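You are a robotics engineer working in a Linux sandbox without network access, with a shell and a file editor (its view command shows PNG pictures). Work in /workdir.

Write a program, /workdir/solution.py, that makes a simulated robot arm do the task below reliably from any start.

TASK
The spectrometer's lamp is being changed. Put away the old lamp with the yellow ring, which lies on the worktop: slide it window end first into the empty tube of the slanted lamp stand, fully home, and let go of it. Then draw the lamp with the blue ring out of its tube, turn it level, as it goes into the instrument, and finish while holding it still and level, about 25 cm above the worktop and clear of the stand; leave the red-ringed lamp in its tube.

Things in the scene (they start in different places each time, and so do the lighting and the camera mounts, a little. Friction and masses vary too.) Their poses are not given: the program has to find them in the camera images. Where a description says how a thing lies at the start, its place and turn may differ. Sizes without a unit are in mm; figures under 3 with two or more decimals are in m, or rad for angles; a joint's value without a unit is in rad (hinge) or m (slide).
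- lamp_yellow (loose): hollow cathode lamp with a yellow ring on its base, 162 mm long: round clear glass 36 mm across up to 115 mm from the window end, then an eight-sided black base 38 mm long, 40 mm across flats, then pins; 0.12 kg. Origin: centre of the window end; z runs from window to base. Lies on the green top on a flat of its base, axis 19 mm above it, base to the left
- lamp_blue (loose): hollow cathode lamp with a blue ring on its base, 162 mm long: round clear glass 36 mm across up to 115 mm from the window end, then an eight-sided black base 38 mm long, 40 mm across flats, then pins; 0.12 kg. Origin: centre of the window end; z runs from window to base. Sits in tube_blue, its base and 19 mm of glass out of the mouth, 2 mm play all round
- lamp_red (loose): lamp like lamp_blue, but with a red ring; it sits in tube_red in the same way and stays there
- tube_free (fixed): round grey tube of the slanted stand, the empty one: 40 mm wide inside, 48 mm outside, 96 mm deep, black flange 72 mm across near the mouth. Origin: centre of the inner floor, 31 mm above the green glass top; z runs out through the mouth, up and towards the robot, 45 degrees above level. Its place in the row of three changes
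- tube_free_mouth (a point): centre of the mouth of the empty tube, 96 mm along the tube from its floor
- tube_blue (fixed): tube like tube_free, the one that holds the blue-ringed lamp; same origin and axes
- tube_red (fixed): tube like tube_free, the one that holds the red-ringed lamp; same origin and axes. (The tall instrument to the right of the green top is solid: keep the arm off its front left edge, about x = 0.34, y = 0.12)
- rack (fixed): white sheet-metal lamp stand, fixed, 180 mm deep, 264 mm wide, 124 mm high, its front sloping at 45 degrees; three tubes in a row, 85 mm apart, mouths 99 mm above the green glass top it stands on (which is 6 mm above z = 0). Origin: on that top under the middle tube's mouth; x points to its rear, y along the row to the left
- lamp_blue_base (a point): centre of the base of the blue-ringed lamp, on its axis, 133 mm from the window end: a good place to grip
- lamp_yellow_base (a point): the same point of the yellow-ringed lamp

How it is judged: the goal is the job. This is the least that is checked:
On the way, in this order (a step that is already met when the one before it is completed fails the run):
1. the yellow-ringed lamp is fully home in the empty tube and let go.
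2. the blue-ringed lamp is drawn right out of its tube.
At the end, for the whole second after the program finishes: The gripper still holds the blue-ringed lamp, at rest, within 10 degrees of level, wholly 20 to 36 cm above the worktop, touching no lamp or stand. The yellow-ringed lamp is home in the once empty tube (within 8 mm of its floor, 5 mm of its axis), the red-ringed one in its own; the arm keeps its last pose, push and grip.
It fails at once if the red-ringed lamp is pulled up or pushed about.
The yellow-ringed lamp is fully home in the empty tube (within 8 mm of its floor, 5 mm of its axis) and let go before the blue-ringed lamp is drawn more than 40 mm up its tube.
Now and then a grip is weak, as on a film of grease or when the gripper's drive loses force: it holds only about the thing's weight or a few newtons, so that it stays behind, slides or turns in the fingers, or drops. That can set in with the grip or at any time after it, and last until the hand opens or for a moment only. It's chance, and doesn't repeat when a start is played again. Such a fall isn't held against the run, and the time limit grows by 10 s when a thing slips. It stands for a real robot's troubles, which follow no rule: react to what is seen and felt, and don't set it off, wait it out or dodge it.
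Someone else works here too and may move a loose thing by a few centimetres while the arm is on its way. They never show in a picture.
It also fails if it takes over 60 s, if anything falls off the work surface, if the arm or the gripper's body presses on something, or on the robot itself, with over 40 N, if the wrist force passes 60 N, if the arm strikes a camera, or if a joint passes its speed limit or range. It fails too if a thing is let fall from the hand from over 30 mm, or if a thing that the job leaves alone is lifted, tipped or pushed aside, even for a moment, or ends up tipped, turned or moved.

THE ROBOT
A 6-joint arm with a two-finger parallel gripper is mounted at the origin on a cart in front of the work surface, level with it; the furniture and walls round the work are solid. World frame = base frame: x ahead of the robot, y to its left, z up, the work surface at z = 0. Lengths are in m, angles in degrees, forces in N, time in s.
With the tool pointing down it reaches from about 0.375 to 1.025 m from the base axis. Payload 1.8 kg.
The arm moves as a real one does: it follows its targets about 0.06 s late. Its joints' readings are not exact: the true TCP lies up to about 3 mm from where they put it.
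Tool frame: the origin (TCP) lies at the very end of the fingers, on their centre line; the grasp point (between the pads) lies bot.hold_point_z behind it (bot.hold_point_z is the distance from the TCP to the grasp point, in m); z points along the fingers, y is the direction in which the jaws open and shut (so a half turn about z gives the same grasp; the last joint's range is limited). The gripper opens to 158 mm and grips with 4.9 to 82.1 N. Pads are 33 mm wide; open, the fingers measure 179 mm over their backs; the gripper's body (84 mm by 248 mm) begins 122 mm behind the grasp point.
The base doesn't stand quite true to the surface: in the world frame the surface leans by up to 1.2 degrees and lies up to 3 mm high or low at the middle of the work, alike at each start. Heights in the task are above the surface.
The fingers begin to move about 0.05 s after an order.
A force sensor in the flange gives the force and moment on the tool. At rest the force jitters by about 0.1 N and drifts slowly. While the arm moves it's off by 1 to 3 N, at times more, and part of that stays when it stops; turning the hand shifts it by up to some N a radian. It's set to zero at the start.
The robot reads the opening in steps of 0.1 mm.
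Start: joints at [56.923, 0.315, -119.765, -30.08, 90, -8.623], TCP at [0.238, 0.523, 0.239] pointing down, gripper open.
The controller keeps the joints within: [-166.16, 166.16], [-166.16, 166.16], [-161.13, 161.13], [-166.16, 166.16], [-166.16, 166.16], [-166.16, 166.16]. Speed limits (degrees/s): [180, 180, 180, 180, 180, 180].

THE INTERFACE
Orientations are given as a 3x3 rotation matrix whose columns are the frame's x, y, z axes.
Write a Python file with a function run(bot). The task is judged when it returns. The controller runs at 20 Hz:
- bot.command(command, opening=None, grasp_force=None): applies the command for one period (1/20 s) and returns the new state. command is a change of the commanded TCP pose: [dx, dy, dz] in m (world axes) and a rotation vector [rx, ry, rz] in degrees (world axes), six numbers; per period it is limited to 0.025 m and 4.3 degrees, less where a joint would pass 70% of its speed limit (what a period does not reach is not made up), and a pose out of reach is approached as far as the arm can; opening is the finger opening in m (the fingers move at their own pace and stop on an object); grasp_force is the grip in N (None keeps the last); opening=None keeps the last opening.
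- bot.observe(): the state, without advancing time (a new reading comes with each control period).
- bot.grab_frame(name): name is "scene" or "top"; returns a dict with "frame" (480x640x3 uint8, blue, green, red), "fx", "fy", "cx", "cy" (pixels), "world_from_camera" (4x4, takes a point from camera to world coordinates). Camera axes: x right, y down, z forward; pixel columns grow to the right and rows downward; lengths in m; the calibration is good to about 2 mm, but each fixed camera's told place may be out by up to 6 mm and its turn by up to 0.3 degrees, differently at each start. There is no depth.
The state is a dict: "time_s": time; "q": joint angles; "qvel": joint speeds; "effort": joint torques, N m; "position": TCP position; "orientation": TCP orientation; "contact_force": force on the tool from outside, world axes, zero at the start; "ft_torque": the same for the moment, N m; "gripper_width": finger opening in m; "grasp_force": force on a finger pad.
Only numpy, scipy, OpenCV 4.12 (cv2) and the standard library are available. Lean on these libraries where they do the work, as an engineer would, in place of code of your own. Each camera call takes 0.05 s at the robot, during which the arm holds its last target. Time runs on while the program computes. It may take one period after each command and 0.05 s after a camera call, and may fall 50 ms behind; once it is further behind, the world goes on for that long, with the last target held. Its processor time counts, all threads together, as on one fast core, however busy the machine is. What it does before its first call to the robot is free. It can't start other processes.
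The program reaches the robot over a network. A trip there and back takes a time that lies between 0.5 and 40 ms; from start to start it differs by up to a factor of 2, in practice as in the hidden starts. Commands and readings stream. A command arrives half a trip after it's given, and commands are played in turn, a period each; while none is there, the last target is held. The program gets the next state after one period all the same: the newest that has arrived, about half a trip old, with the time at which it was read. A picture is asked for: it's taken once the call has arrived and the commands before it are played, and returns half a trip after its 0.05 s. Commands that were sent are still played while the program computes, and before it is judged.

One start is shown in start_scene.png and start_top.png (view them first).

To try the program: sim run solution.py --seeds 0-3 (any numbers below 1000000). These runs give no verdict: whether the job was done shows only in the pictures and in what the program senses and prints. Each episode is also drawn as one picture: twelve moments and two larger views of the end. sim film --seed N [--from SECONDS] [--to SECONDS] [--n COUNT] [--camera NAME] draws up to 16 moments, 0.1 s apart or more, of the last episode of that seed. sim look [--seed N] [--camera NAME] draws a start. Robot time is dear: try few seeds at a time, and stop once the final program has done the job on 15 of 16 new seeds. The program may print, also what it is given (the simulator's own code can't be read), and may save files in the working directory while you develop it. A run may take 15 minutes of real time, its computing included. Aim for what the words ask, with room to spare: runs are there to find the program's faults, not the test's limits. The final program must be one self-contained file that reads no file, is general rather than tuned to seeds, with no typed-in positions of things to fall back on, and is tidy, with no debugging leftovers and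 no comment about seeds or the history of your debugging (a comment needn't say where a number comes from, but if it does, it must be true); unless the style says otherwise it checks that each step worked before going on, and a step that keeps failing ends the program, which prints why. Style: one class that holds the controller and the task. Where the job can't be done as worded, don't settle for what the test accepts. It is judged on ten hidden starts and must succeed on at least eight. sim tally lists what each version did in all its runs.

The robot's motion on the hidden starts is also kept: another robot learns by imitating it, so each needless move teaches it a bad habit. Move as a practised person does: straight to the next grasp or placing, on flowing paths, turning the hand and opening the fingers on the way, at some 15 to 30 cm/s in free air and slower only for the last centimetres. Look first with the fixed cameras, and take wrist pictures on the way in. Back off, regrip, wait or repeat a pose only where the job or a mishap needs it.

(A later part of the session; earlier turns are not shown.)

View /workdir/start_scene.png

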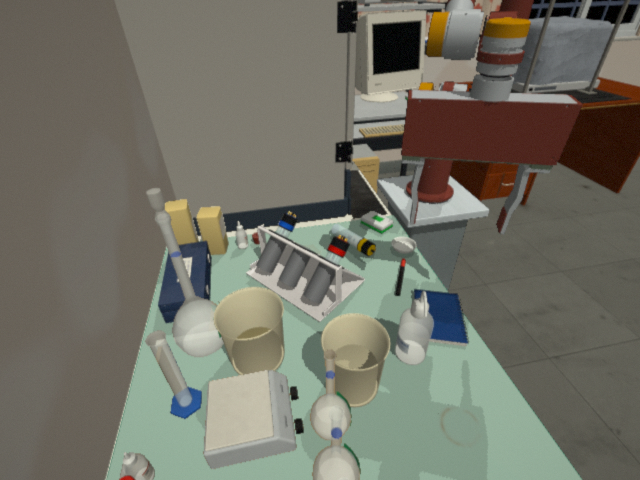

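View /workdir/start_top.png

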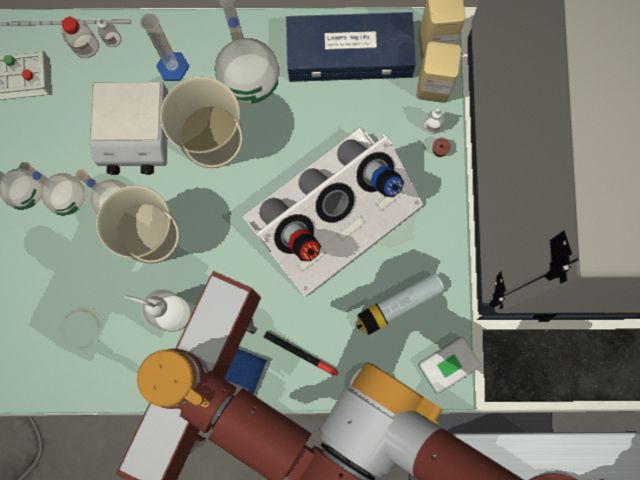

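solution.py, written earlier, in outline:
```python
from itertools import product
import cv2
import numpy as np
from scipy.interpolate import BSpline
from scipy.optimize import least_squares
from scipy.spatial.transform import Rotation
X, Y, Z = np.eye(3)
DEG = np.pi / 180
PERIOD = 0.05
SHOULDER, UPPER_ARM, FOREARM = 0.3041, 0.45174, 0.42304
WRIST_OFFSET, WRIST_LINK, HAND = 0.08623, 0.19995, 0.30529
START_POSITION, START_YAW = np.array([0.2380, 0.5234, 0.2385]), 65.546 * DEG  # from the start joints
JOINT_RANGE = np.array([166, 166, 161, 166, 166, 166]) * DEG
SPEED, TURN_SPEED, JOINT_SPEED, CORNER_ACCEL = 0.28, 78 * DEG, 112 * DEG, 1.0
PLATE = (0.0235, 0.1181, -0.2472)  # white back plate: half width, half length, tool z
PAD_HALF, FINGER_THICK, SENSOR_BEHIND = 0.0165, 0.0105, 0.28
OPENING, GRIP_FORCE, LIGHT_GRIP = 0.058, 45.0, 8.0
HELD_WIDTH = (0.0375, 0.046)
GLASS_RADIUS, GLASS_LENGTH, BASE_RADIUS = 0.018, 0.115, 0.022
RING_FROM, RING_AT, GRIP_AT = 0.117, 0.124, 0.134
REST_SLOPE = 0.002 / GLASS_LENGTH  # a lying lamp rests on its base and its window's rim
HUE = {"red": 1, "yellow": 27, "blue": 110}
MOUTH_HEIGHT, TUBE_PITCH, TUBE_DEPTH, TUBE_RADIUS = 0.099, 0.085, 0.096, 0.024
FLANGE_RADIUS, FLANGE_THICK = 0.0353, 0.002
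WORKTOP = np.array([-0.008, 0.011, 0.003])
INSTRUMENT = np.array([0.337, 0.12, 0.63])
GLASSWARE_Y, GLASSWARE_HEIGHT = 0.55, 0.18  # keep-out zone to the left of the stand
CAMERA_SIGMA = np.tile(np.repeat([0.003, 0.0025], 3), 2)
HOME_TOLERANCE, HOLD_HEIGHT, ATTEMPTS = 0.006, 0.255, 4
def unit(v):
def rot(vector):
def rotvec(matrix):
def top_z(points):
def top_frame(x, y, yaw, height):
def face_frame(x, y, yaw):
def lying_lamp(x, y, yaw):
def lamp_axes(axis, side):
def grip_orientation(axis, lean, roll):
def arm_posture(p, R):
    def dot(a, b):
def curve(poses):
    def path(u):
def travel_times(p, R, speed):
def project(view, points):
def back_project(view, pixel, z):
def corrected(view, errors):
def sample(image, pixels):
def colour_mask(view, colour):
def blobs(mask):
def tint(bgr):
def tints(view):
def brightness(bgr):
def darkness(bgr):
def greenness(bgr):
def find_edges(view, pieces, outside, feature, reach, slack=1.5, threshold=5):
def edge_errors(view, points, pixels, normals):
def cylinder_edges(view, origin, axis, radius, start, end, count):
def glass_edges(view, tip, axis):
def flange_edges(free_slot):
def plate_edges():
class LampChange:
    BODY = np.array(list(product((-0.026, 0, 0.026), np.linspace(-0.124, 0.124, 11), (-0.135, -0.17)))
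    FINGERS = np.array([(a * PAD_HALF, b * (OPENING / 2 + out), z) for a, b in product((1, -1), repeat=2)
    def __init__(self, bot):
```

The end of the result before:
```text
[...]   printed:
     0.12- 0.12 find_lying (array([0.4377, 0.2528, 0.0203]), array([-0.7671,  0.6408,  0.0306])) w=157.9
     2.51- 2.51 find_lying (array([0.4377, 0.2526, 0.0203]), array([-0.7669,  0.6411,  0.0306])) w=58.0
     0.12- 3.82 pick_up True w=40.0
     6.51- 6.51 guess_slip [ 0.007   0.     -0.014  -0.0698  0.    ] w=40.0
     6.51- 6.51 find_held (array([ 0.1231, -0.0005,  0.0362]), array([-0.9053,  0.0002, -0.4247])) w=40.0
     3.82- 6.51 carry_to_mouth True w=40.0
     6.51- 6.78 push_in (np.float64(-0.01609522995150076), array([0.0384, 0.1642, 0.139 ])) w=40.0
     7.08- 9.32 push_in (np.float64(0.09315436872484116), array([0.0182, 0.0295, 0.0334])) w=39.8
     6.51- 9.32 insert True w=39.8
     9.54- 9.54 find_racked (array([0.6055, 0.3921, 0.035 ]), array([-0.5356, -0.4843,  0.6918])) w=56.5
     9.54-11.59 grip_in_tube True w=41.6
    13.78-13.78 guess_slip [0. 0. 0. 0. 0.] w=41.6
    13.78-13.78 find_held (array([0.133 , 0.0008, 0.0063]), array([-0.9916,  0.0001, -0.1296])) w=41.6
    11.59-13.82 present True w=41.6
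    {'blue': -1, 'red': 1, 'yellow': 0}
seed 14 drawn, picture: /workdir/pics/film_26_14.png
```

```bash
cd /workdir; cat > st.py <<'E'
import pickle,sys
from solution import *
np.set_printoptions(precision=1,suppress=True,linewidth=200)
L=pickle.load(open(f'data/r{sys.argv[1]}.pkl','rb'))
for (p,R),s in L['steps']:
    if float(sys.argv[2])<s['time_s']<float(sys.argv[3]):print('%.2f'%s['time_s'],p*1e3,(s['position']-p)*1e3,rotvec(R.T@s['orientation'])/DEG,s['contact_force'],'%.1f %.1f'%(s['gripper_width']*1e3,s['grasp_force']))
E
python3 st.py 1 3.2 6.2;echo; python3 st.py 9 4.7 6.0; echo;python3 st.py 9 7.6 10.8; echo; python3 st.py 14 6.0 7.2
python3 ov.py 14 9; cp z1.png z2.png
cat > vw.py <<'E'
import pickle,sys
from solution import *
ims=[]
for a in sys.argv[1:]:
    i,t=a.split('@');L=pickle.load(open(f'data/r{i}.pkl','rb'));v=min(L['views'],key=lambda v:abs(v['t']-float(t)));im=v['frame'].copy()
    cv2.drawContours(im,cv2.findContours(LampChange.hidden(v),1,1)[0],-1,(255,0,255));ims.append(im)
ims+=[ims[0]*0]*(-len(ims)%3)
cv2.imwrite('z1.png',np.vstack([np.hstack(ims[k:k+3]) for k in range(0,len(ims),3)]))
E
python3 vw.py 1@6.55 1@6.67 3@2.98 3@3.23 9@10.92 9@11.05
```

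View /workdir/z1.png

View /workdir/z2.png

```text
3.23 [349.3 241.7  13.6] [-2.  -1.7 -0.4] [-0.4 -0.1  0.1] [-11.3   2.5  -1.9] 58.0 0.0
3.28 [349.4 241.7  12.8] [-1.9 -1.8 -0.7] [-0.3 -0.1  0.1] [-11.4   2.5  -1.4] 58.0 0.0
3.33 [349.5 241.6  12.3] [-1.5 -1.6 -0.7] [-0.3 -0.   0.1] [-11.7   2.5  -1.1] 58.0 0.0
3.38 [349.5 241.6  12.1] [-1.4 -1.5 -0.6] [-0.2 -0.   0.1] [-11.9   2.4  -1. ] 58.0 0.0
3.43 [349.6 241.6  12. ] [-1.3 -1.3 -0.5] [-0.2 -0.   0. ] [-11.9   2.6  -0.8] 58.0 0.0
3.48 [349.6 241.6  11.9] [-1.1 -1.  -0.4] [-0.1 -0.   0. ] [-11.7   2.6  -0.9] 58.0 0.0
3.53 [349.6 241.6  11.9] [-0.7 -0.7 -0.2] [-0.1  0.   0. ] [-11.7   2.8  -1. ] 58.0 0.0
3.58 [349.6 241.6  11.9] [-0.4 -0.5 -0. ] [-0.1  0.   0. ] [-11.4   2.7  -1.3] 54.6 0.0
3.63 [349.6 241.6  11.9] [-0.3 -0.3 -0. ] [-0.  0.  0.] [-11.2   2.7  -1.3] 43.8 0.0
3.68 [349.6 241.6  11.9] [-0.3 -0.2 -0. ] [-0.  0.  0.] [-11.5   2.7  -1.3] 40.0 44.8
3.73 [349.6 241.6  11.9] [-0.3 -0.2 -0. ] [-0.  0.  0.] [-11.8   2.5  -1.2] 40.0 44.8
3.78 [349.5 241.6  12.1] [-0.2 -0.2 -0.2] [-0.  0.  0.] [-11.8   2.6  -1.3] 40.0 44.8
3.83 [349.4 241.7  13. ] [ 0.  -0.2 -1.1] [-0.  0.  0.] [-11.5   2.5  -2.1] 40.0 19.0
3.88 [348.9 241.9  15.4] [ 0.5 -0.5 -3.3] [-0.  0.  0.] [-11.4   2.7  -2.7] 40.0 4.6
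3.93 [348.4 242.2  18.6] [ 1.1 -1.  -5.3] [-0.   0.   0.1] [-11.7   2.4  -3.5] 40.0 3.6
3.98 [347.7 242.6  22. ] [ 1.7 -1.2 -5.6] [-0.   0.1  0.1] [-12.2   2.5  -2.5] 40.0 3.5
4.03 [347.3 242.8  24.2] [ 2.6 -1.2 -3.8] [0.  0.1 0.2] [-12.1   2.7  -2.3] 40.0 3.5
4.08 [347.3 242.8  24.2] [ 3.3 -0.7  0.1] [0.2 0.2 0.2] [-11.5   2.3  -1. ] 40.0 3.5
4.13 [347.3 242.8  24.2] [4.  0.1 2.2] [0.4 0.3 0.2] [-11.3   2.7   0.9] 40.0 3.5
4.18 [347.3 242.8  24.2] [ 3.5 -0.3  1.5] [0.3 0.2 0.2] [-10.8   2.6  -1.1] 40.0 3.5
4.23 [347.3 242.8  24.2] [ 2.7 -0.9  1. ] [0.1 0.1 0.2] [-11.7   1.4  -1.6] 40.0 3.5
4.28 [347.3 242.8  24.2] [ 2.7 -0.6  1. ] [0.1 0.1 0.2] [-11.8   2.7  -1. ] 40.0 3.5
4.33 [347.3 242.8  24.4] [ 2.6 -0.7  0.7] [0.1 0.1 0.2] [-11.1   2.3  -1.1] 40.0 3.5
4.38 [347.5 242.7  25.4] [ 2.1 -0.4 -0.4] [0.1 0.1 0.1] [-11.6   2.8  -0.7] 40.0 3.5
4.43 [347.8 242.6  27.7] [ 1.  -0.4 -3.1] [-0.  -0.   0.1] [-11.1   2.8  -1.9] 40.0 3.5
4.48 [348.3 242.3  32. ] [-0.6 -0.8 -6.7] [-0.2 -0.1  0.1] [-11.5   2.2  -2.6] 40.0 3.5
4.53 [349.2 241.8  38.8] [ -2.2  -0.7 -10.6] [-0.3 -0.2  0. ] [-11.3   2.7  -3.1] 40.0 3.5
4.58 [350.5 241.2  48. ] [ -4.   -0.4 -14.5] [-0.4 -0.3  0. ] [-10.8   2.4  -2.2] 39.6 3.3
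4.63 [351.9 240.5  59.3] [ -6.   -0.3 -17.6] [-0.4 -0.2 -0.1] [-11.3   2.2   3.4] 23.2 3.2
4.68 [353.6 239.6  71.9] [ -7.6   0.5 -20.1] [-0.4 -0.4 -0.2] [-11.5   3.   -2.3] 8.6 0.0
4.73 [355.4 238.7  85.3] [ -8.9   0.3 -21.8] [-0.5 -0.4 -0.3] [-11.7   2.2  -2. ] 3.0 0.0
4.78 [357.2 237.8  98.9] [ -8.8   0.8 -21.7] [-0.4 -0.3 -0.3] [-11.7   2.1  -2.1] 1.1 0.0
4.83 [359.  236.9 112.4] [ -8.3   1.4 -20.9] [-0.3 -0.3 -0.3] [-11.3   2.6  -0.7] 0.5 0.0
4.88 [360.8 236.  126. ] [ -8.1   1.6 -20.5] [-0.2 -0.2 -0.3] [-11.3   2.1  -0.9] 0.5 0.0
4.93 [362.6 235.1 139.6] [ -8.2   1.7 -20.5] [-0.2 -0.2 -0.3] [-11.9   2.4  -1.2] 0.5 0.0
4.98 [364.4 234.2 153.2] [ -8.4   1.7 -20.7] [-0.2 -0.2 -0.3] [-12.3   1.3  -0.3] 0.5 0.0
5.03 [366.2 233.3 166.7] [ -8.5   1.7 -20.9] [-0.2 -0.2 -0.3] [-12.    2.   -0.6] 0.5 0.0
5.08 [368.  232.4 180.3] [ -8.6   1.7 -21.2] [-0.2 -0.2 -0.3] [-12.1   3.2  -1.2] 0.5 0.0
5.13 [369.8 231.5 193.8] [ -8.7   1.7 -21.4] [-0.2 -0.2 -0.3] [-10.9   2.4  -1.1] 0.5 0.0
5.18 [371.6 230.5 207.4] [ -8.7   1.7 -21.7] [-0.2 -0.2 -0.3] [-11.5   2.4  -0.6] 0.5 0.0
5.23 [373.4 229.6 221. ] [ -8.7   1.7 -21.9] [-0.2 -0.2 -0.3] [-11.3   3.7  -1.6] 0.5 0.0
5.28 [375.2 228.7 234.5] [ -8.7   1.7 -22.2] [-0.2 -0.2 -0.3] [-11.9   1.9  -1.9] 0.5 0.0
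5.33 [377.1 227.8 248.1] [ -8.7   1.8 -22.4] [-0.2 -0.2 -0.4] [-12.2   2.   -1.4] 0.5 0.0
5.38 [377.9 227.4 251.2] [ -7.5   1.4 -12.1] [-0.2 -0.2 -0.4] [-12.7   1.2  -2.9] 0.5 0.0
5.43 [377.9 227.4 237.8] [-2.7  2.3 13.8] [ 0.4  0.3 -0.2] [-12.1   0.5   3.8] 0.5 0.0
5.48 [377.9 227.4 226.7] [ 2.4  4.9 26.6] [ 1.1  0.9 -0.1] [-9.9  3.8 11.5] 0.5 0.0
5.53 [377.9 227.4 218.1] [ 0.6  3.7 20. ] [ 0.8  0.5 -0.1] [-8.4  3.5  2.3] 0.5 0.0
5.58 [377.9 227.4 211.4] [-6.   0.4  7.7] [-0.2 -0.3 -0.3] [-12.4   1.5  -7.1] 0.5 0.0
5.63 [377.9 227.4 206.1] [-8.6 -0.4  2.2] [-0.6 -0.6 -0.4] [-12.9   2.6  -5.1] 0.5 0.0
5.68 [377.9 227.4 202.1] [-6.7 -0.1  2.3] [-0.4 -0.4 -0.3] [-11.2   2.1  -1.6] 0.5 0.0
5.73 [377.9 227.4 198.9] [-5.3  0.9  2.9] [-0.2 -0.2 -0.3] [-11.3   3.3   0. ] 0.5 0.0
5.78 [377.9 227.4 196.6] [-4.9  1.   2.1] [-0.1 -0.2 -0.3] [-11.5   2.2  -1.3] 0.5 0.0
5.83 [377.9 227.4 194.9] [-4.4  1.   1.3] [-0.1 -0.2 -0.3] [-11.7   2.5  -1.6] 0.5 0.0
5.88 [377.9 227.4 193.8] [-3.4  0.9  0.9] [-0.1 -0.1 -0.2] [-11.9   2.5  -1.4] 0.5 0.0
5.93 [377.9 227.4 193.1] [-2.5  1.   0.8] [-0.  -0.1 -0.2] [-11.7   2.8  -1.1] 0.5 0.0
5.98 [377.9 227.4 192.6] [-1.7  0.9  0.8] [ 0.  -0.  -0.1] [-12.5   2.2  -0.9] 0.5 0.0
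6.03 [377.9 227.4 192.3] [-1.2  0.8  0.7] [ 0.  -0.  -0.1] [-11.9   2.2  -0.6] 0.5 0.0
6.08 [377.9 227.4 192.2] [-0.8  0.6  0.4] [ 0.  -0.  -0.1] [-11.5   2.3  -0.7] 0.5 0.0
6.13 [377.9 227.4 192.2] [-0.6  0.4  0.2] [ 0. -0. -0.] [-11.6   2.7  -1. ] 0.5 0.0
6.18 [377.9 227.4 192.2] [-0.4  0.3  0.2] [ 0. -0. -0.] [-11.9   2.4  -0.9] 0.5 0.0

4.72 [416.7 301.6  14.4] [-0.1 -0.1  0.8] [-0.1  0.   0. ] [-7.9 -1.9 -1.1] 58.0 0.0
4.77 [416.8 301.6  14.1] [0.1 0.  0.6] [-0.  0.  0.] [-8.2 -2.1 -1. ] 58.0 0.0
4.82 [416.8 301.6  14. ] [0.2 0.1 0.5] [0. 0. 0.] [-8.3 -1.5 -0.8] 58.0 0.0
4.87 [416.8 301.6  14. ] [0.2 0.1 0.5] [0. 0. 0.] [-8.2 -1.3 -0.7] 58.0 0.0
4.92 [416.8 301.6  14. ] [0.3 0.2 0.5] [ 0. -0.  0.] [-8.3 -1.2 -0.7] 58.0 0.0
4.97 [416.8 301.6  14. ] [0.3 0.2 0.5] [ 0. -0.  0.] [-8.2 -1.6 -0.7] 55.8 0.0
5.02 [416.8 301.6  14. ] [0.4 0.3 0.6] [ 0.1 -0.   0. ] [-8.3 -1.1 -0.1] 45.8 0.1
5.07 [416.8 301.6  14. ] [0.6 0.3 0.6] [ 0.1 -0.   0. ] [-8.  -1.3 -0.5] 41.0 44.7
5.12 [416.8 301.6  14. ] [0.5 0.4 0.6] [ 0.1 -0.   0. ] [-8.7 -1.2  0.3] 41.0 44.7
5.17 [416.8 301.6  14.2] [0.6 0.4 0.4] [ 0.1 -0.   0. ] [-8.8 -1.3  1.1] 41.0 44.7
5.22 [416.6 301.6  15.1] [ 0.7  0.3 -0.5] [ 0.1 -0.   0. ] [-8.5 -1.3  0.8] 41.0 44.7
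5.27 [416.2 301.7  17.5] [ 0.8  0.1 -3.2] [ 0. -0.  0.] [-8.5 -1.3 -1.8] 40.0 18.9
5.32 [415.5 301.9  21.9] [ 1.1 -0.4 -7.4] [-0.   0.   0.1] [-8.3 -1.6 -3.8] 40.0 14.5
5.37 [414.7 302.3  27.1] [ 1.7 -1.2 -9.9] [-0.1  0.1  0.1] [-7.8 -2.1 -4.3] 40.0 14.0
5.42 [414.  302.8  31.7] [ 2.8 -1.2 -8.9] [0.  0.1 0.2] [-8.  -1.4 -2.8] 40.0 14.0
5.47 [413.5 303.2  34.6] [ 4.1 -0.7 -5.3] [0.3 0.  0.3] [-8.1 -1.5 -1.6] 40.0 14.0
5.52 [413.5 303.2  34.6] [ 4.8 -0.3  0.1] [0.4 0.  0.3] [-8.4 -1.5  0.5] 40.0 14.0
5.57 [413.5 303.2  34.6] [4.9 0.3 2.6] [ 0.5 -0.   0.3] [-8.4 -1.   0.7] 39.8 45.0
5.62 [413.5 303.2  34.6] [ 4.3 -0.1  1.8] [ 0.4 -0.1  0.3] [-7.8 -0.3 -1.7] 39.8 45.0
5.67 [413.5 303.2  34.6] [ 3.2 -1.6  0.6] [0.1 0.1 0.3] [-8.1 -2.7 -2.7] 39.8 45.0
5.72 [413.5 303.2  34.6] [ 2.9 -0.9  0.9] [ 0.2 -0.   0.3] [-7.9 -1.4 -1.7] 39.8 45.0
5.77 [413.5 303.2  34.6] [ 2.7 -0.8  0.7] [ 0.2 -0.   0.2] [-7.3 -1.  -1.5] 39.8 45.0

7.79 [441.8 281.5 244.5] [3.7 1.7 4.7] [ 0.5 -0.   0.1] [-9.4  0.3 -1.4] 39.8 45.0
7.84 [441.8 281.6 244.1] [4.4 0.6 4.9] [0.5 0.1 0.1] [-7.5 -2.4 -2.7] 39.8 45.0
7.89 [441.8 281.7 242.8] [4.5 0.6 5.5] [0.4 0.1 0.1] [-8.3 -1.8 -3.6] 39.8 45.0
7.94 [441.7 282.1 240.4] [4.9 1.3 7.9] [0.5 0.1 0.1] [-9.5 -0.3 -3. ] 39.8 45.0
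7.99 [441.7 282.6 236.8] [ 7.4  0.8 11.9] [0.7 0.2 0.2] [-8.4 -2.3 -2.3] 39.8 45.0
8.04 [441.6 283.4 231.8] [ 9.7  1.4 16.5] [1.1 0.2 0.2] [-7.5 -1.4 -0.8] 39.8 45.0
8.09 [441.4 284.3 225.7] [10.8  1.2 19.3] [1.2 0.3 0.2] [-8.3 -0.8 -0.1] 39.8 45.0
8.14 [441.3 285.3 218.9] [10.9 -0.3 19.6] [1.  0.4 0.3] [-8.1 -1.5 -1.2] 39.8 45.0
8.19 [441.2 286.3 211.7] [10.4 -1.3 19.1] [0.9 0.4 0.4] [-8.3 -2.3 -2.7] 39.8 45.0
8.24 [441.  287.4 204.3] [10.3 -1.7 18.7] [0.8 0.4 0.4] [-7.6 -1.1 -2.4] 39.8 45.0
8.29 [440.9 288.5 197. ] [11.  -2.6 18.6] [0.8 0.4 0.5] [-8.1 -2.2 -1.9] 39.8 45.0
8.34 [440.7 289.6 189.7] [11.4 -3.2 18.4] [0.8 0.4 0.6] [-8.  -1.7 -2.4] 39.8 45.0
8.39 [440.6 290.6 182.4] [11.6 -3.4 18.3] [0.8 0.4 0.6] [-8.5 -1.5 -3.1] 39.8 45.0
8.44 [440.4 291.7 175. ] [11.8 -3.5 18.3] [0.8 0.4 0.6] [-8.3 -1.9 -3.1] 39.8 45.0
8.49 [440.3 292.8 167.7] [12.  -3.6 18.3] [0.8 0.5 0.6] [-8.6 -1.7 -2.1] 39.8 45.0
8.54 [440.2 293.9 160.4] [12.2 -3.5 18.3] [0.8 0.5 0.7] [-9.1 -2.1 -1.6] 39.8 45.0
8.59 [440. 295. 153.] [12.3 -3.5 18.3] [0.8 0.5 0.7] [-9.  -0.8 -2. ] 39.8 45.0
8.64 [439.9 296.  145.7] [12.5 -3.5 18.3] [0.8 0.5 0.7] [-8.7 -1.1 -2.7] 39.8 45.0
8.69 [439.7 297.1 138.4] [12.6 -3.5 18.3] [0.8 0.5 0.7] [-8.3 -0.9 -2.5] 39.8 45.0
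8.74 [439.6 298.2 131.1] [12.8 -3.4 18.3] [0.8 0.5 0.7] [-8.7 -0.9 -2.2] 39.8 45.0
8.79 [439.4 299.3 123.7] [12.9 -3.4 18.3] [0.8 0.5 0.7] [-8.8 -1.  -2.1] 39.8 45.0
8.84 [439.3 300.3 116.4] [13.1 -3.3 18.3] [0.8 0.5 0.7] [-7.9 -1.2 -2.6] 39.8 45.0
8.89 [439.1 301.4 109.1] [13.2 -3.2 18.2] [0.8 0.5 0.7] [-7.1 -1.  -2.3] 39.8 45.0
8.94 [439.  302.5 101.7] [13.4 -3.2 18.2] [0.8 0.5 0.7] [-8.5 -1.2 -3. ] 39.8 45.0
8.99 [438.9 303.6  94.4] [13.5 -3.1 18.2] [0.8 0.5 0.7] [-7.8 -1.2 -3. ] 39.8 45.0
9.04 [438.7 304.7  87.1] [13.7 -3.  18.2] [0.8 0.5 0.7] [-8.7 -2.3 -3.2] 39.8 45.0
9.09 [438.6 305.7  79.8] [13.8 -3.  18.1] [0.8 0.5 0.7] [-9.2 -1.8 -2.9] 39.8 45.0
9.14 [438.4 306.8  72.4] [14.  -2.9 18. ] [0.8 0.5 0.7] [-8.7 -1.  -2.1] 39.8 45.0
9.19 [438.3 307.8  65.6] [14.1 -2.8 17.5] [0.9 0.5 0.7] [-8.4 -1.2 -2.6] 39.8 45.0
9.24 [438.2 308.6  60.2] [14.1 -2.5 15.5] [0.8 0.4 0.7] [-8.1 -1.3 -2.9] 39.8 45.0
9.29 [438.1 309.3  55.9] [13.6 -2.5 12.6] [0.8 0.4 0.7] [-8.2 -1.1 -4.1] 39.8 45.0
9.34 [438.  309.7  52.7] [13.2 -2.6 10.3] [0.7 0.4 0.7] [-9.  -1.4 -4.3] 39.8 45.0
9.39 [438.  310.1  50.3] [13.2 -2.2  9.1] [0.7 0.4 0.7] [-8.3 -1.3 -3.8] 39.8 45.0
9.44 [437.9 310.3  48.5] [13.3 -1.9  8.3] [0.8 0.4 0.7] [-8.  -2.  -3.4] 39.8 45.0
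9.49 [437.9 310.5  47.4] [12.7 -1.5  7.6] [0.8 0.3 0.7] [-8.1 -1.6 -3.1] 39.8 45.0
9.54 [437.9 310.6  46.6] [11.6 -1.   6.9] [0.8 0.3 0.6] [-8.4 -1.7 -3.2] 39.8 45.0
9.59 [437.9 310.7  46.2] [10.7 -0.8  6.5] [0.8 0.3 0.5] [-8.7 -1.7 -2.9] 39.8 45.0
9.64 [437.9 310.7  45.9] [10.1 -0.5  6.3] [0.8 0.3 0.5] [-8.6 -1.6 -2.6] 39.8 45.0
9.69 [437.9 310.7  45.8] [ 9.5 -0.   6.3] [0.8 0.2 0.4] [-8.4 -1.7 -2.6] 39.8 45.0
9.74 [437.9 310.7  45.8] [9.1 0.2 6.2] [0.8 0.2 0.4] [-8.2 -1.3 -2.4] 39.8 45.0
9.79 [437.9 310.7  45.8] [8.7 0.3 6.2] [0.8 0.2 0.4] [-8.5 -1.6 -2.3] 40.0 8.0
9.84 [437.9 310.8  45.7] [8.3 0.4 6.1] [0.8 0.2 0.3] [-8.5 -1.6 -2.4] 40.0 8.0
9.89 [437.9 310.8  45.3] [8.1 0.4 6.4] [0.8 0.2 0.3] [-8.1 -1.6 -2.5] 40.0 8.0
9.94 [437.8 310.9  44.3] [8.  0.4 7.3] [0.8 0.2 0.3] [-8.3 -1.7 -2.3] 40.0 8.0
9.99 [437.7 311.1  42.5] [8.3 0.5 8.8] [0.8 0.2 0.3] [-8.  -1.5 -2.1] 40.0 8.0
10.04 [437.6 311.5  39.6] [ 8.5  0.5 10.6] [0.9 0.2 0.3] [-8.5 -1.6 -1.7] 40.0 8.0
10.09 [437.4 312.   35.7] [ 8.6  0.3 12.1] [0.9 0.2 0.3] [-8.7 -1.8 -1.6] 40.0 8.0
10.14 [437.1 312.6  31.2] [ 8.8  0.1 13.4] [0.9 0.2 0.3] [-8.6 -1.2  0.3] 40.0 8.0
10.19 [436.9 313.1  26.9] [ 8.8  0.3 13.5] [0.9 0.2 0.3] [-7.5 -0.8  0.6] 40.0 8.0
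10.24 [436.7 313.4  23.3] [ 7.5  0.  11.3] [0.8 0.2 0.3] [-7.5 -1.  -1.4] 40.0 8.0
10.29 [436.7 313.5  20.6] [ 6.  -0.3  8.6] [0.5 0.2 0.3] [-8.3 -1.4 -2.1] 40.0 8.0
10.34 [436.6 313.6  18.6] [ 5.5 -0.4  6.8] [0.5 0.2 0.3] [-7.9 -1.  -2. ] 40.0 8.0
10.39 [436.6 313.6  17.3] [ 5.2 -0.5  5.7] [0.4 0.2 0.3] [-7.7 -1.3 -1.5] 40.0 8.0
10.44 [436.6 313.6  16.4] [ 5.  -0.6  4.9] [0.4 0.2 0.3] [-8.2 -1.  -1.3] 40.0 8.0
10.49 [436.6 313.6  15.9] [ 5.  -0.5  4.6] [0.4 0.2 0.3] [-8.5 -0.9 -1.3] 40.0 8.0
10.54 [436.6 313.6  15.7] [ 5.3 -0.4  4.5] [0.5 0.2 0.4] [-8.9 -1.2 -1.1] 40.0 8.0
10.59 [436.6 313.6  15.6] [ 5.7 -0.3  4.6] [0.5 0.2 0.4] [-9.  -1.6 -1.2] 40.0 8.0
10.64 [436.6 313.6  15.6] [ 6.1 -0.1  4.8] [0.6 0.2 0.4] [-8.4 -1.7 -2.2] 40.0 8.0
10.69 [436.6 313.6  15.6] [6.3 0.2 4.9] [0.6 0.1 0.4] [-8.7 -1.7 -2.3] 40.0 8.0
10.74 [436.6 313.6  15.6] [6.5 0.3 5.1] [0.6 0.1 0.3] [-8.6 -1.6 -1.4] 42.1 0.0
10.79 [436.6 313.6  15.6] [6.9 0.4 5.4] [0.7 0.1 0.3] [-8.5 -1.6 -1. ] 51.1 0.0

6.02 [475.6 268.8 198.9] [-1.3 -4.5 -0.6] [ 0.2 -0.3  0.1] [ 0.6 -1.4 -0.4] 40.0 44.6
6.07 [476.  269.2 198.3] [-0.6 -3.4 -0.4] [ 0.2 -0.2  0.1] [ 0.4 -0.5 -0.8] 40.0 44.6
6.12 [476.3 269.4 198. ] [-0.6 -2.4 -0.5] [ 0.2 -0.2  0. ] [-0.4 -0.2 -1.2] 40.0 44.6
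6.17 [476.4 269.5 197.8] [-0.4 -2.  -0.5] [ 0.1 -0.1  0. ] [ 0.  -0.4 -1.5] 40.0 44.6
6.22 [476.5 269.6 197.7] [-0.2 -1.6 -0.4] [ 0.1 -0.1  0. ] [ 0.2 -0.5 -1.1] 40.0 44.6
6.27 [476.5 269.6 197.7] [-0.2 -1.  -0.2] [ 0.1 -0.1  0. ] [-0.4  0.1 -1.1] 40.0 44.6
6.32 [476.5 269.6 197.7] [-0.1 -0.6 -0.1] [ 0.1 -0.   0. ] [-0.4 -0.2 -0.8] 40.0 44.6
6.37 [476.5 269.6 197.7] [-0.1 -0.4  0. ] [ 0. -0.  0.] [-0.6 -0.6 -1. ] 40.0 44.6
6.62 [476.4 267.6 194.9] [0.1 2.3 3. ] [ 0. -2. -0.] [-2.5 -2.2 -1.8] 40.0 44.6
6.67 [476.8 266.7 192.8] [3.9 5.8 4.1] [-0.3 -1.6  0. ] [ 6.2  6.2 -0.1] 40.0 44.6
6.72 [477.3 266.5 191.3] [2.2 4.1 3.8] [-0.5 -1.  -0. ] [-1.8 -3.3  0.4] 40.0 44.6
6.78 [477.5 266.7 191. ] [0.3 3.7 1.1] [-0.4 -0.2 -0.1] [-0.1  0.4 -1.1] 40.0 44.6
6.83 [475.1 263.6 192.8] [ 1.2  6.  -2.9] [-0.3 -0.6 -0.3] [-1.5 -2.1 -3.6] 40.0 44.6
6.88 [475.  262.9 192.2] [ 0.7  6.1 -2.5] [-0.1 -0.5 -0.4] [ 1.7  3.5 -3.9] 40.0 44.6
6.92 [474.9 262.5 191.8] [0.2 3.1 0.6] [-0.4 -0.3 -0.2] [-2.  -5.1 -0.5] 40.0 44.6
6.97 [474.8 262.2 191.6] [1.3 4.4 1.9] [-0.3  0.1 -0.1] [0.7 1.7 0.3] 40.0 44.6
7.03 [474.7 262.  191.5] [1.  3.2 1.5] [-0.3  0.1 -0.1] [-0.3 -0.5 -1.2] 40.0 44.6
7.08 [474.7 262.  191.4] [0.4 2.  0.6] [-0.2 -0.  -0.1] [-0.1 -0.8 -1.9] 40.0 44.6
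7.12 [475.2 262.4 190.6] [-0.7  1.   0.6] [-0.1 -0.  -0.1] [-0.7 -0.7 -1.9] 40.0 44.6
7.17 [475.9 262.9 189.7] [-1.   0.3  1.5] [-0.1  0.  -0.1] [-0.2 -0.9 -1.5] 40.0 44.6
14 yellow 6.4 tip [-2.3 -0.4  2. ] turn [ 0.  -5.1 -0. ] pitch 49.6 cpu 0.06
14 blue 13.7 tip [ 0.3 -0.7  0.3] turn [ 0.   0.1 -0. ] pitch -0.3 cpu 0.05
9 yellow 5.8 tip [ -8.2  21.6 -15. ] turn [-0.  -6.3  0.1] pitch 8.1 cpu 0.05
9 yellow 7.6 tip [ 0.7 -1.6  1.5] turn [-0.   0.3 -0. ] pitch 11.4 cpu 0.04
```

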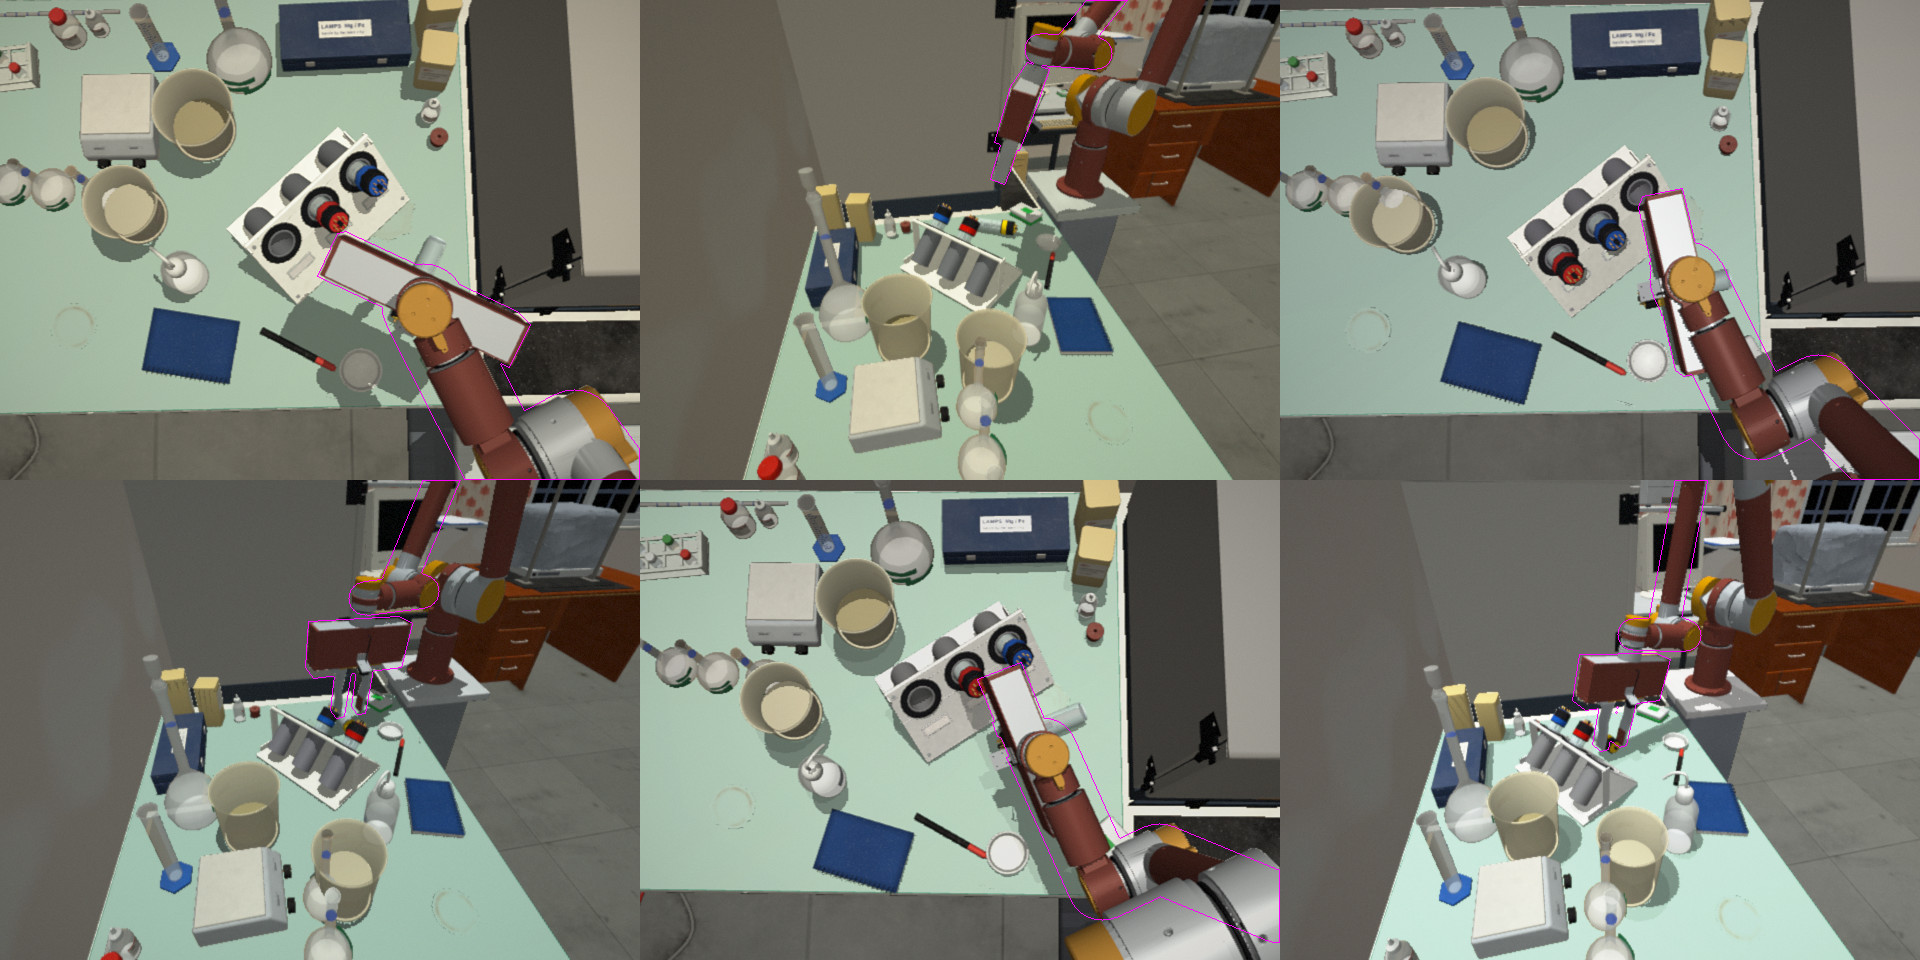

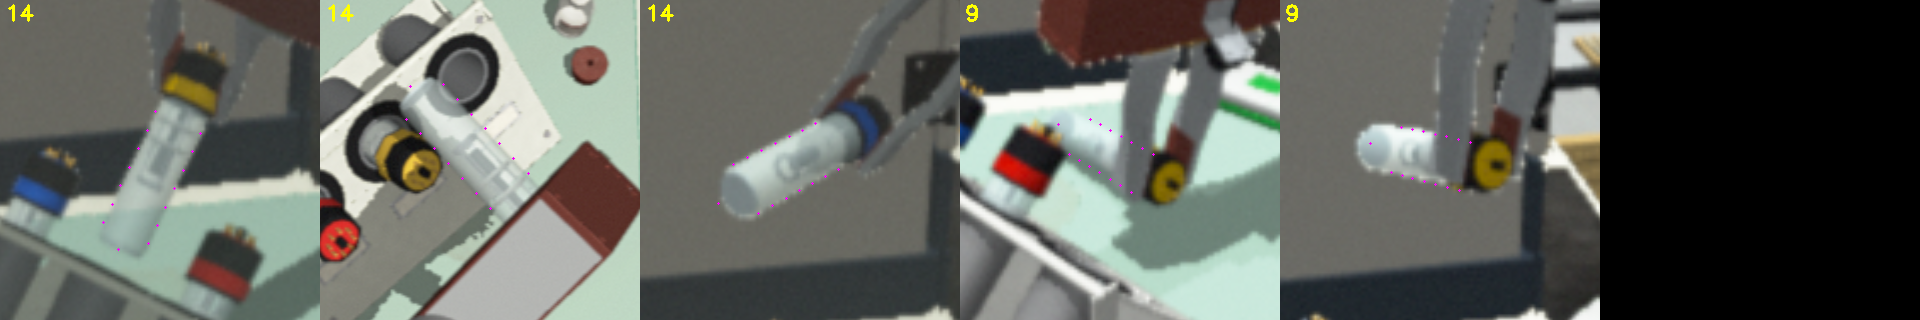

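```bash
cd /workdir; python3 - <<'E'
import pickle
from solution import *
for i,t in((3,1.6),(9,2.1)):
    L=pickle.load(open(f'data/r{i}.pkl','rb'));l=[e[3] for e in L['ev'] if e[0]=='find_lying'][0]
    for dt in(-.05,0,.05):
        s=min((s for _,s in L['steps']),key=lambda s:abs(s['time_s']-t-dt));print(i,s['position'].round(3),[np.linalg.norm(s['position']-l[0]-k*l[1]).round(3) for k in(0,.08,.134)])
L=pickle.load(open(f'data/r14.pkl','rb'));ims=[]
for v,b in zip(L['views'][3:5],L['views'][:2]):
    for w in(v,b):w['image']=np.float32(w['frame'])
    g=cv2.inRange(tints(v)-L['tint'][v['name']],(-0.14, -0.2), (0.01, -0.012))>0
    g&=(abs(tints(v)-tints(b)).sum(-1)>.03)&(v['frame'][...,1]>110);im=v['frame'].copy();im[g]=(255,0,0);im[colour_mask(v,'yellow')>0]=(0,255,255);im[LampChange.hidden(v,False)>0]//=2
    p,R=v['hand']
    for u in project(v,glass_edges(v,p+R@v['held'][0],R@v['held'][1])[0].mean(1)):cv2.circle(im,tuple(u.round().astype(int)),0,(255,0,255),-1)
    ims.append(cv2.resize(im[100:320,200:480],None,fx=3,fy=3))
cv2.imwrite('z1.png',np.hstack(ims))
E
```

View /workdir/z1.png

```text
3 [0.316 0.4   0.172] [np.float64(0.309), np.float64(0.243), np.float64(0.204)]
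3 [0.32  0.394 0.17 ] [np.float64(0.301), np.float64(0.235), np.float64(0.197)]
3 [0.325 0.387 0.167] [np.float64(0.293), np.float64(0.227), np.float64(0.189)]
9 [0.394 0.354 0.128] [np.float64(0.219), np.float64(0.154), np.float64(0.12)]
9 [0.399 0.348 0.123] [np.float64(0.209), np.float64(0.144), np.float64(0.111)]
9 [0.405 0.342 0.117] [np.float64(0.199), np.float64(0.134), np.float64(0.102)]
```

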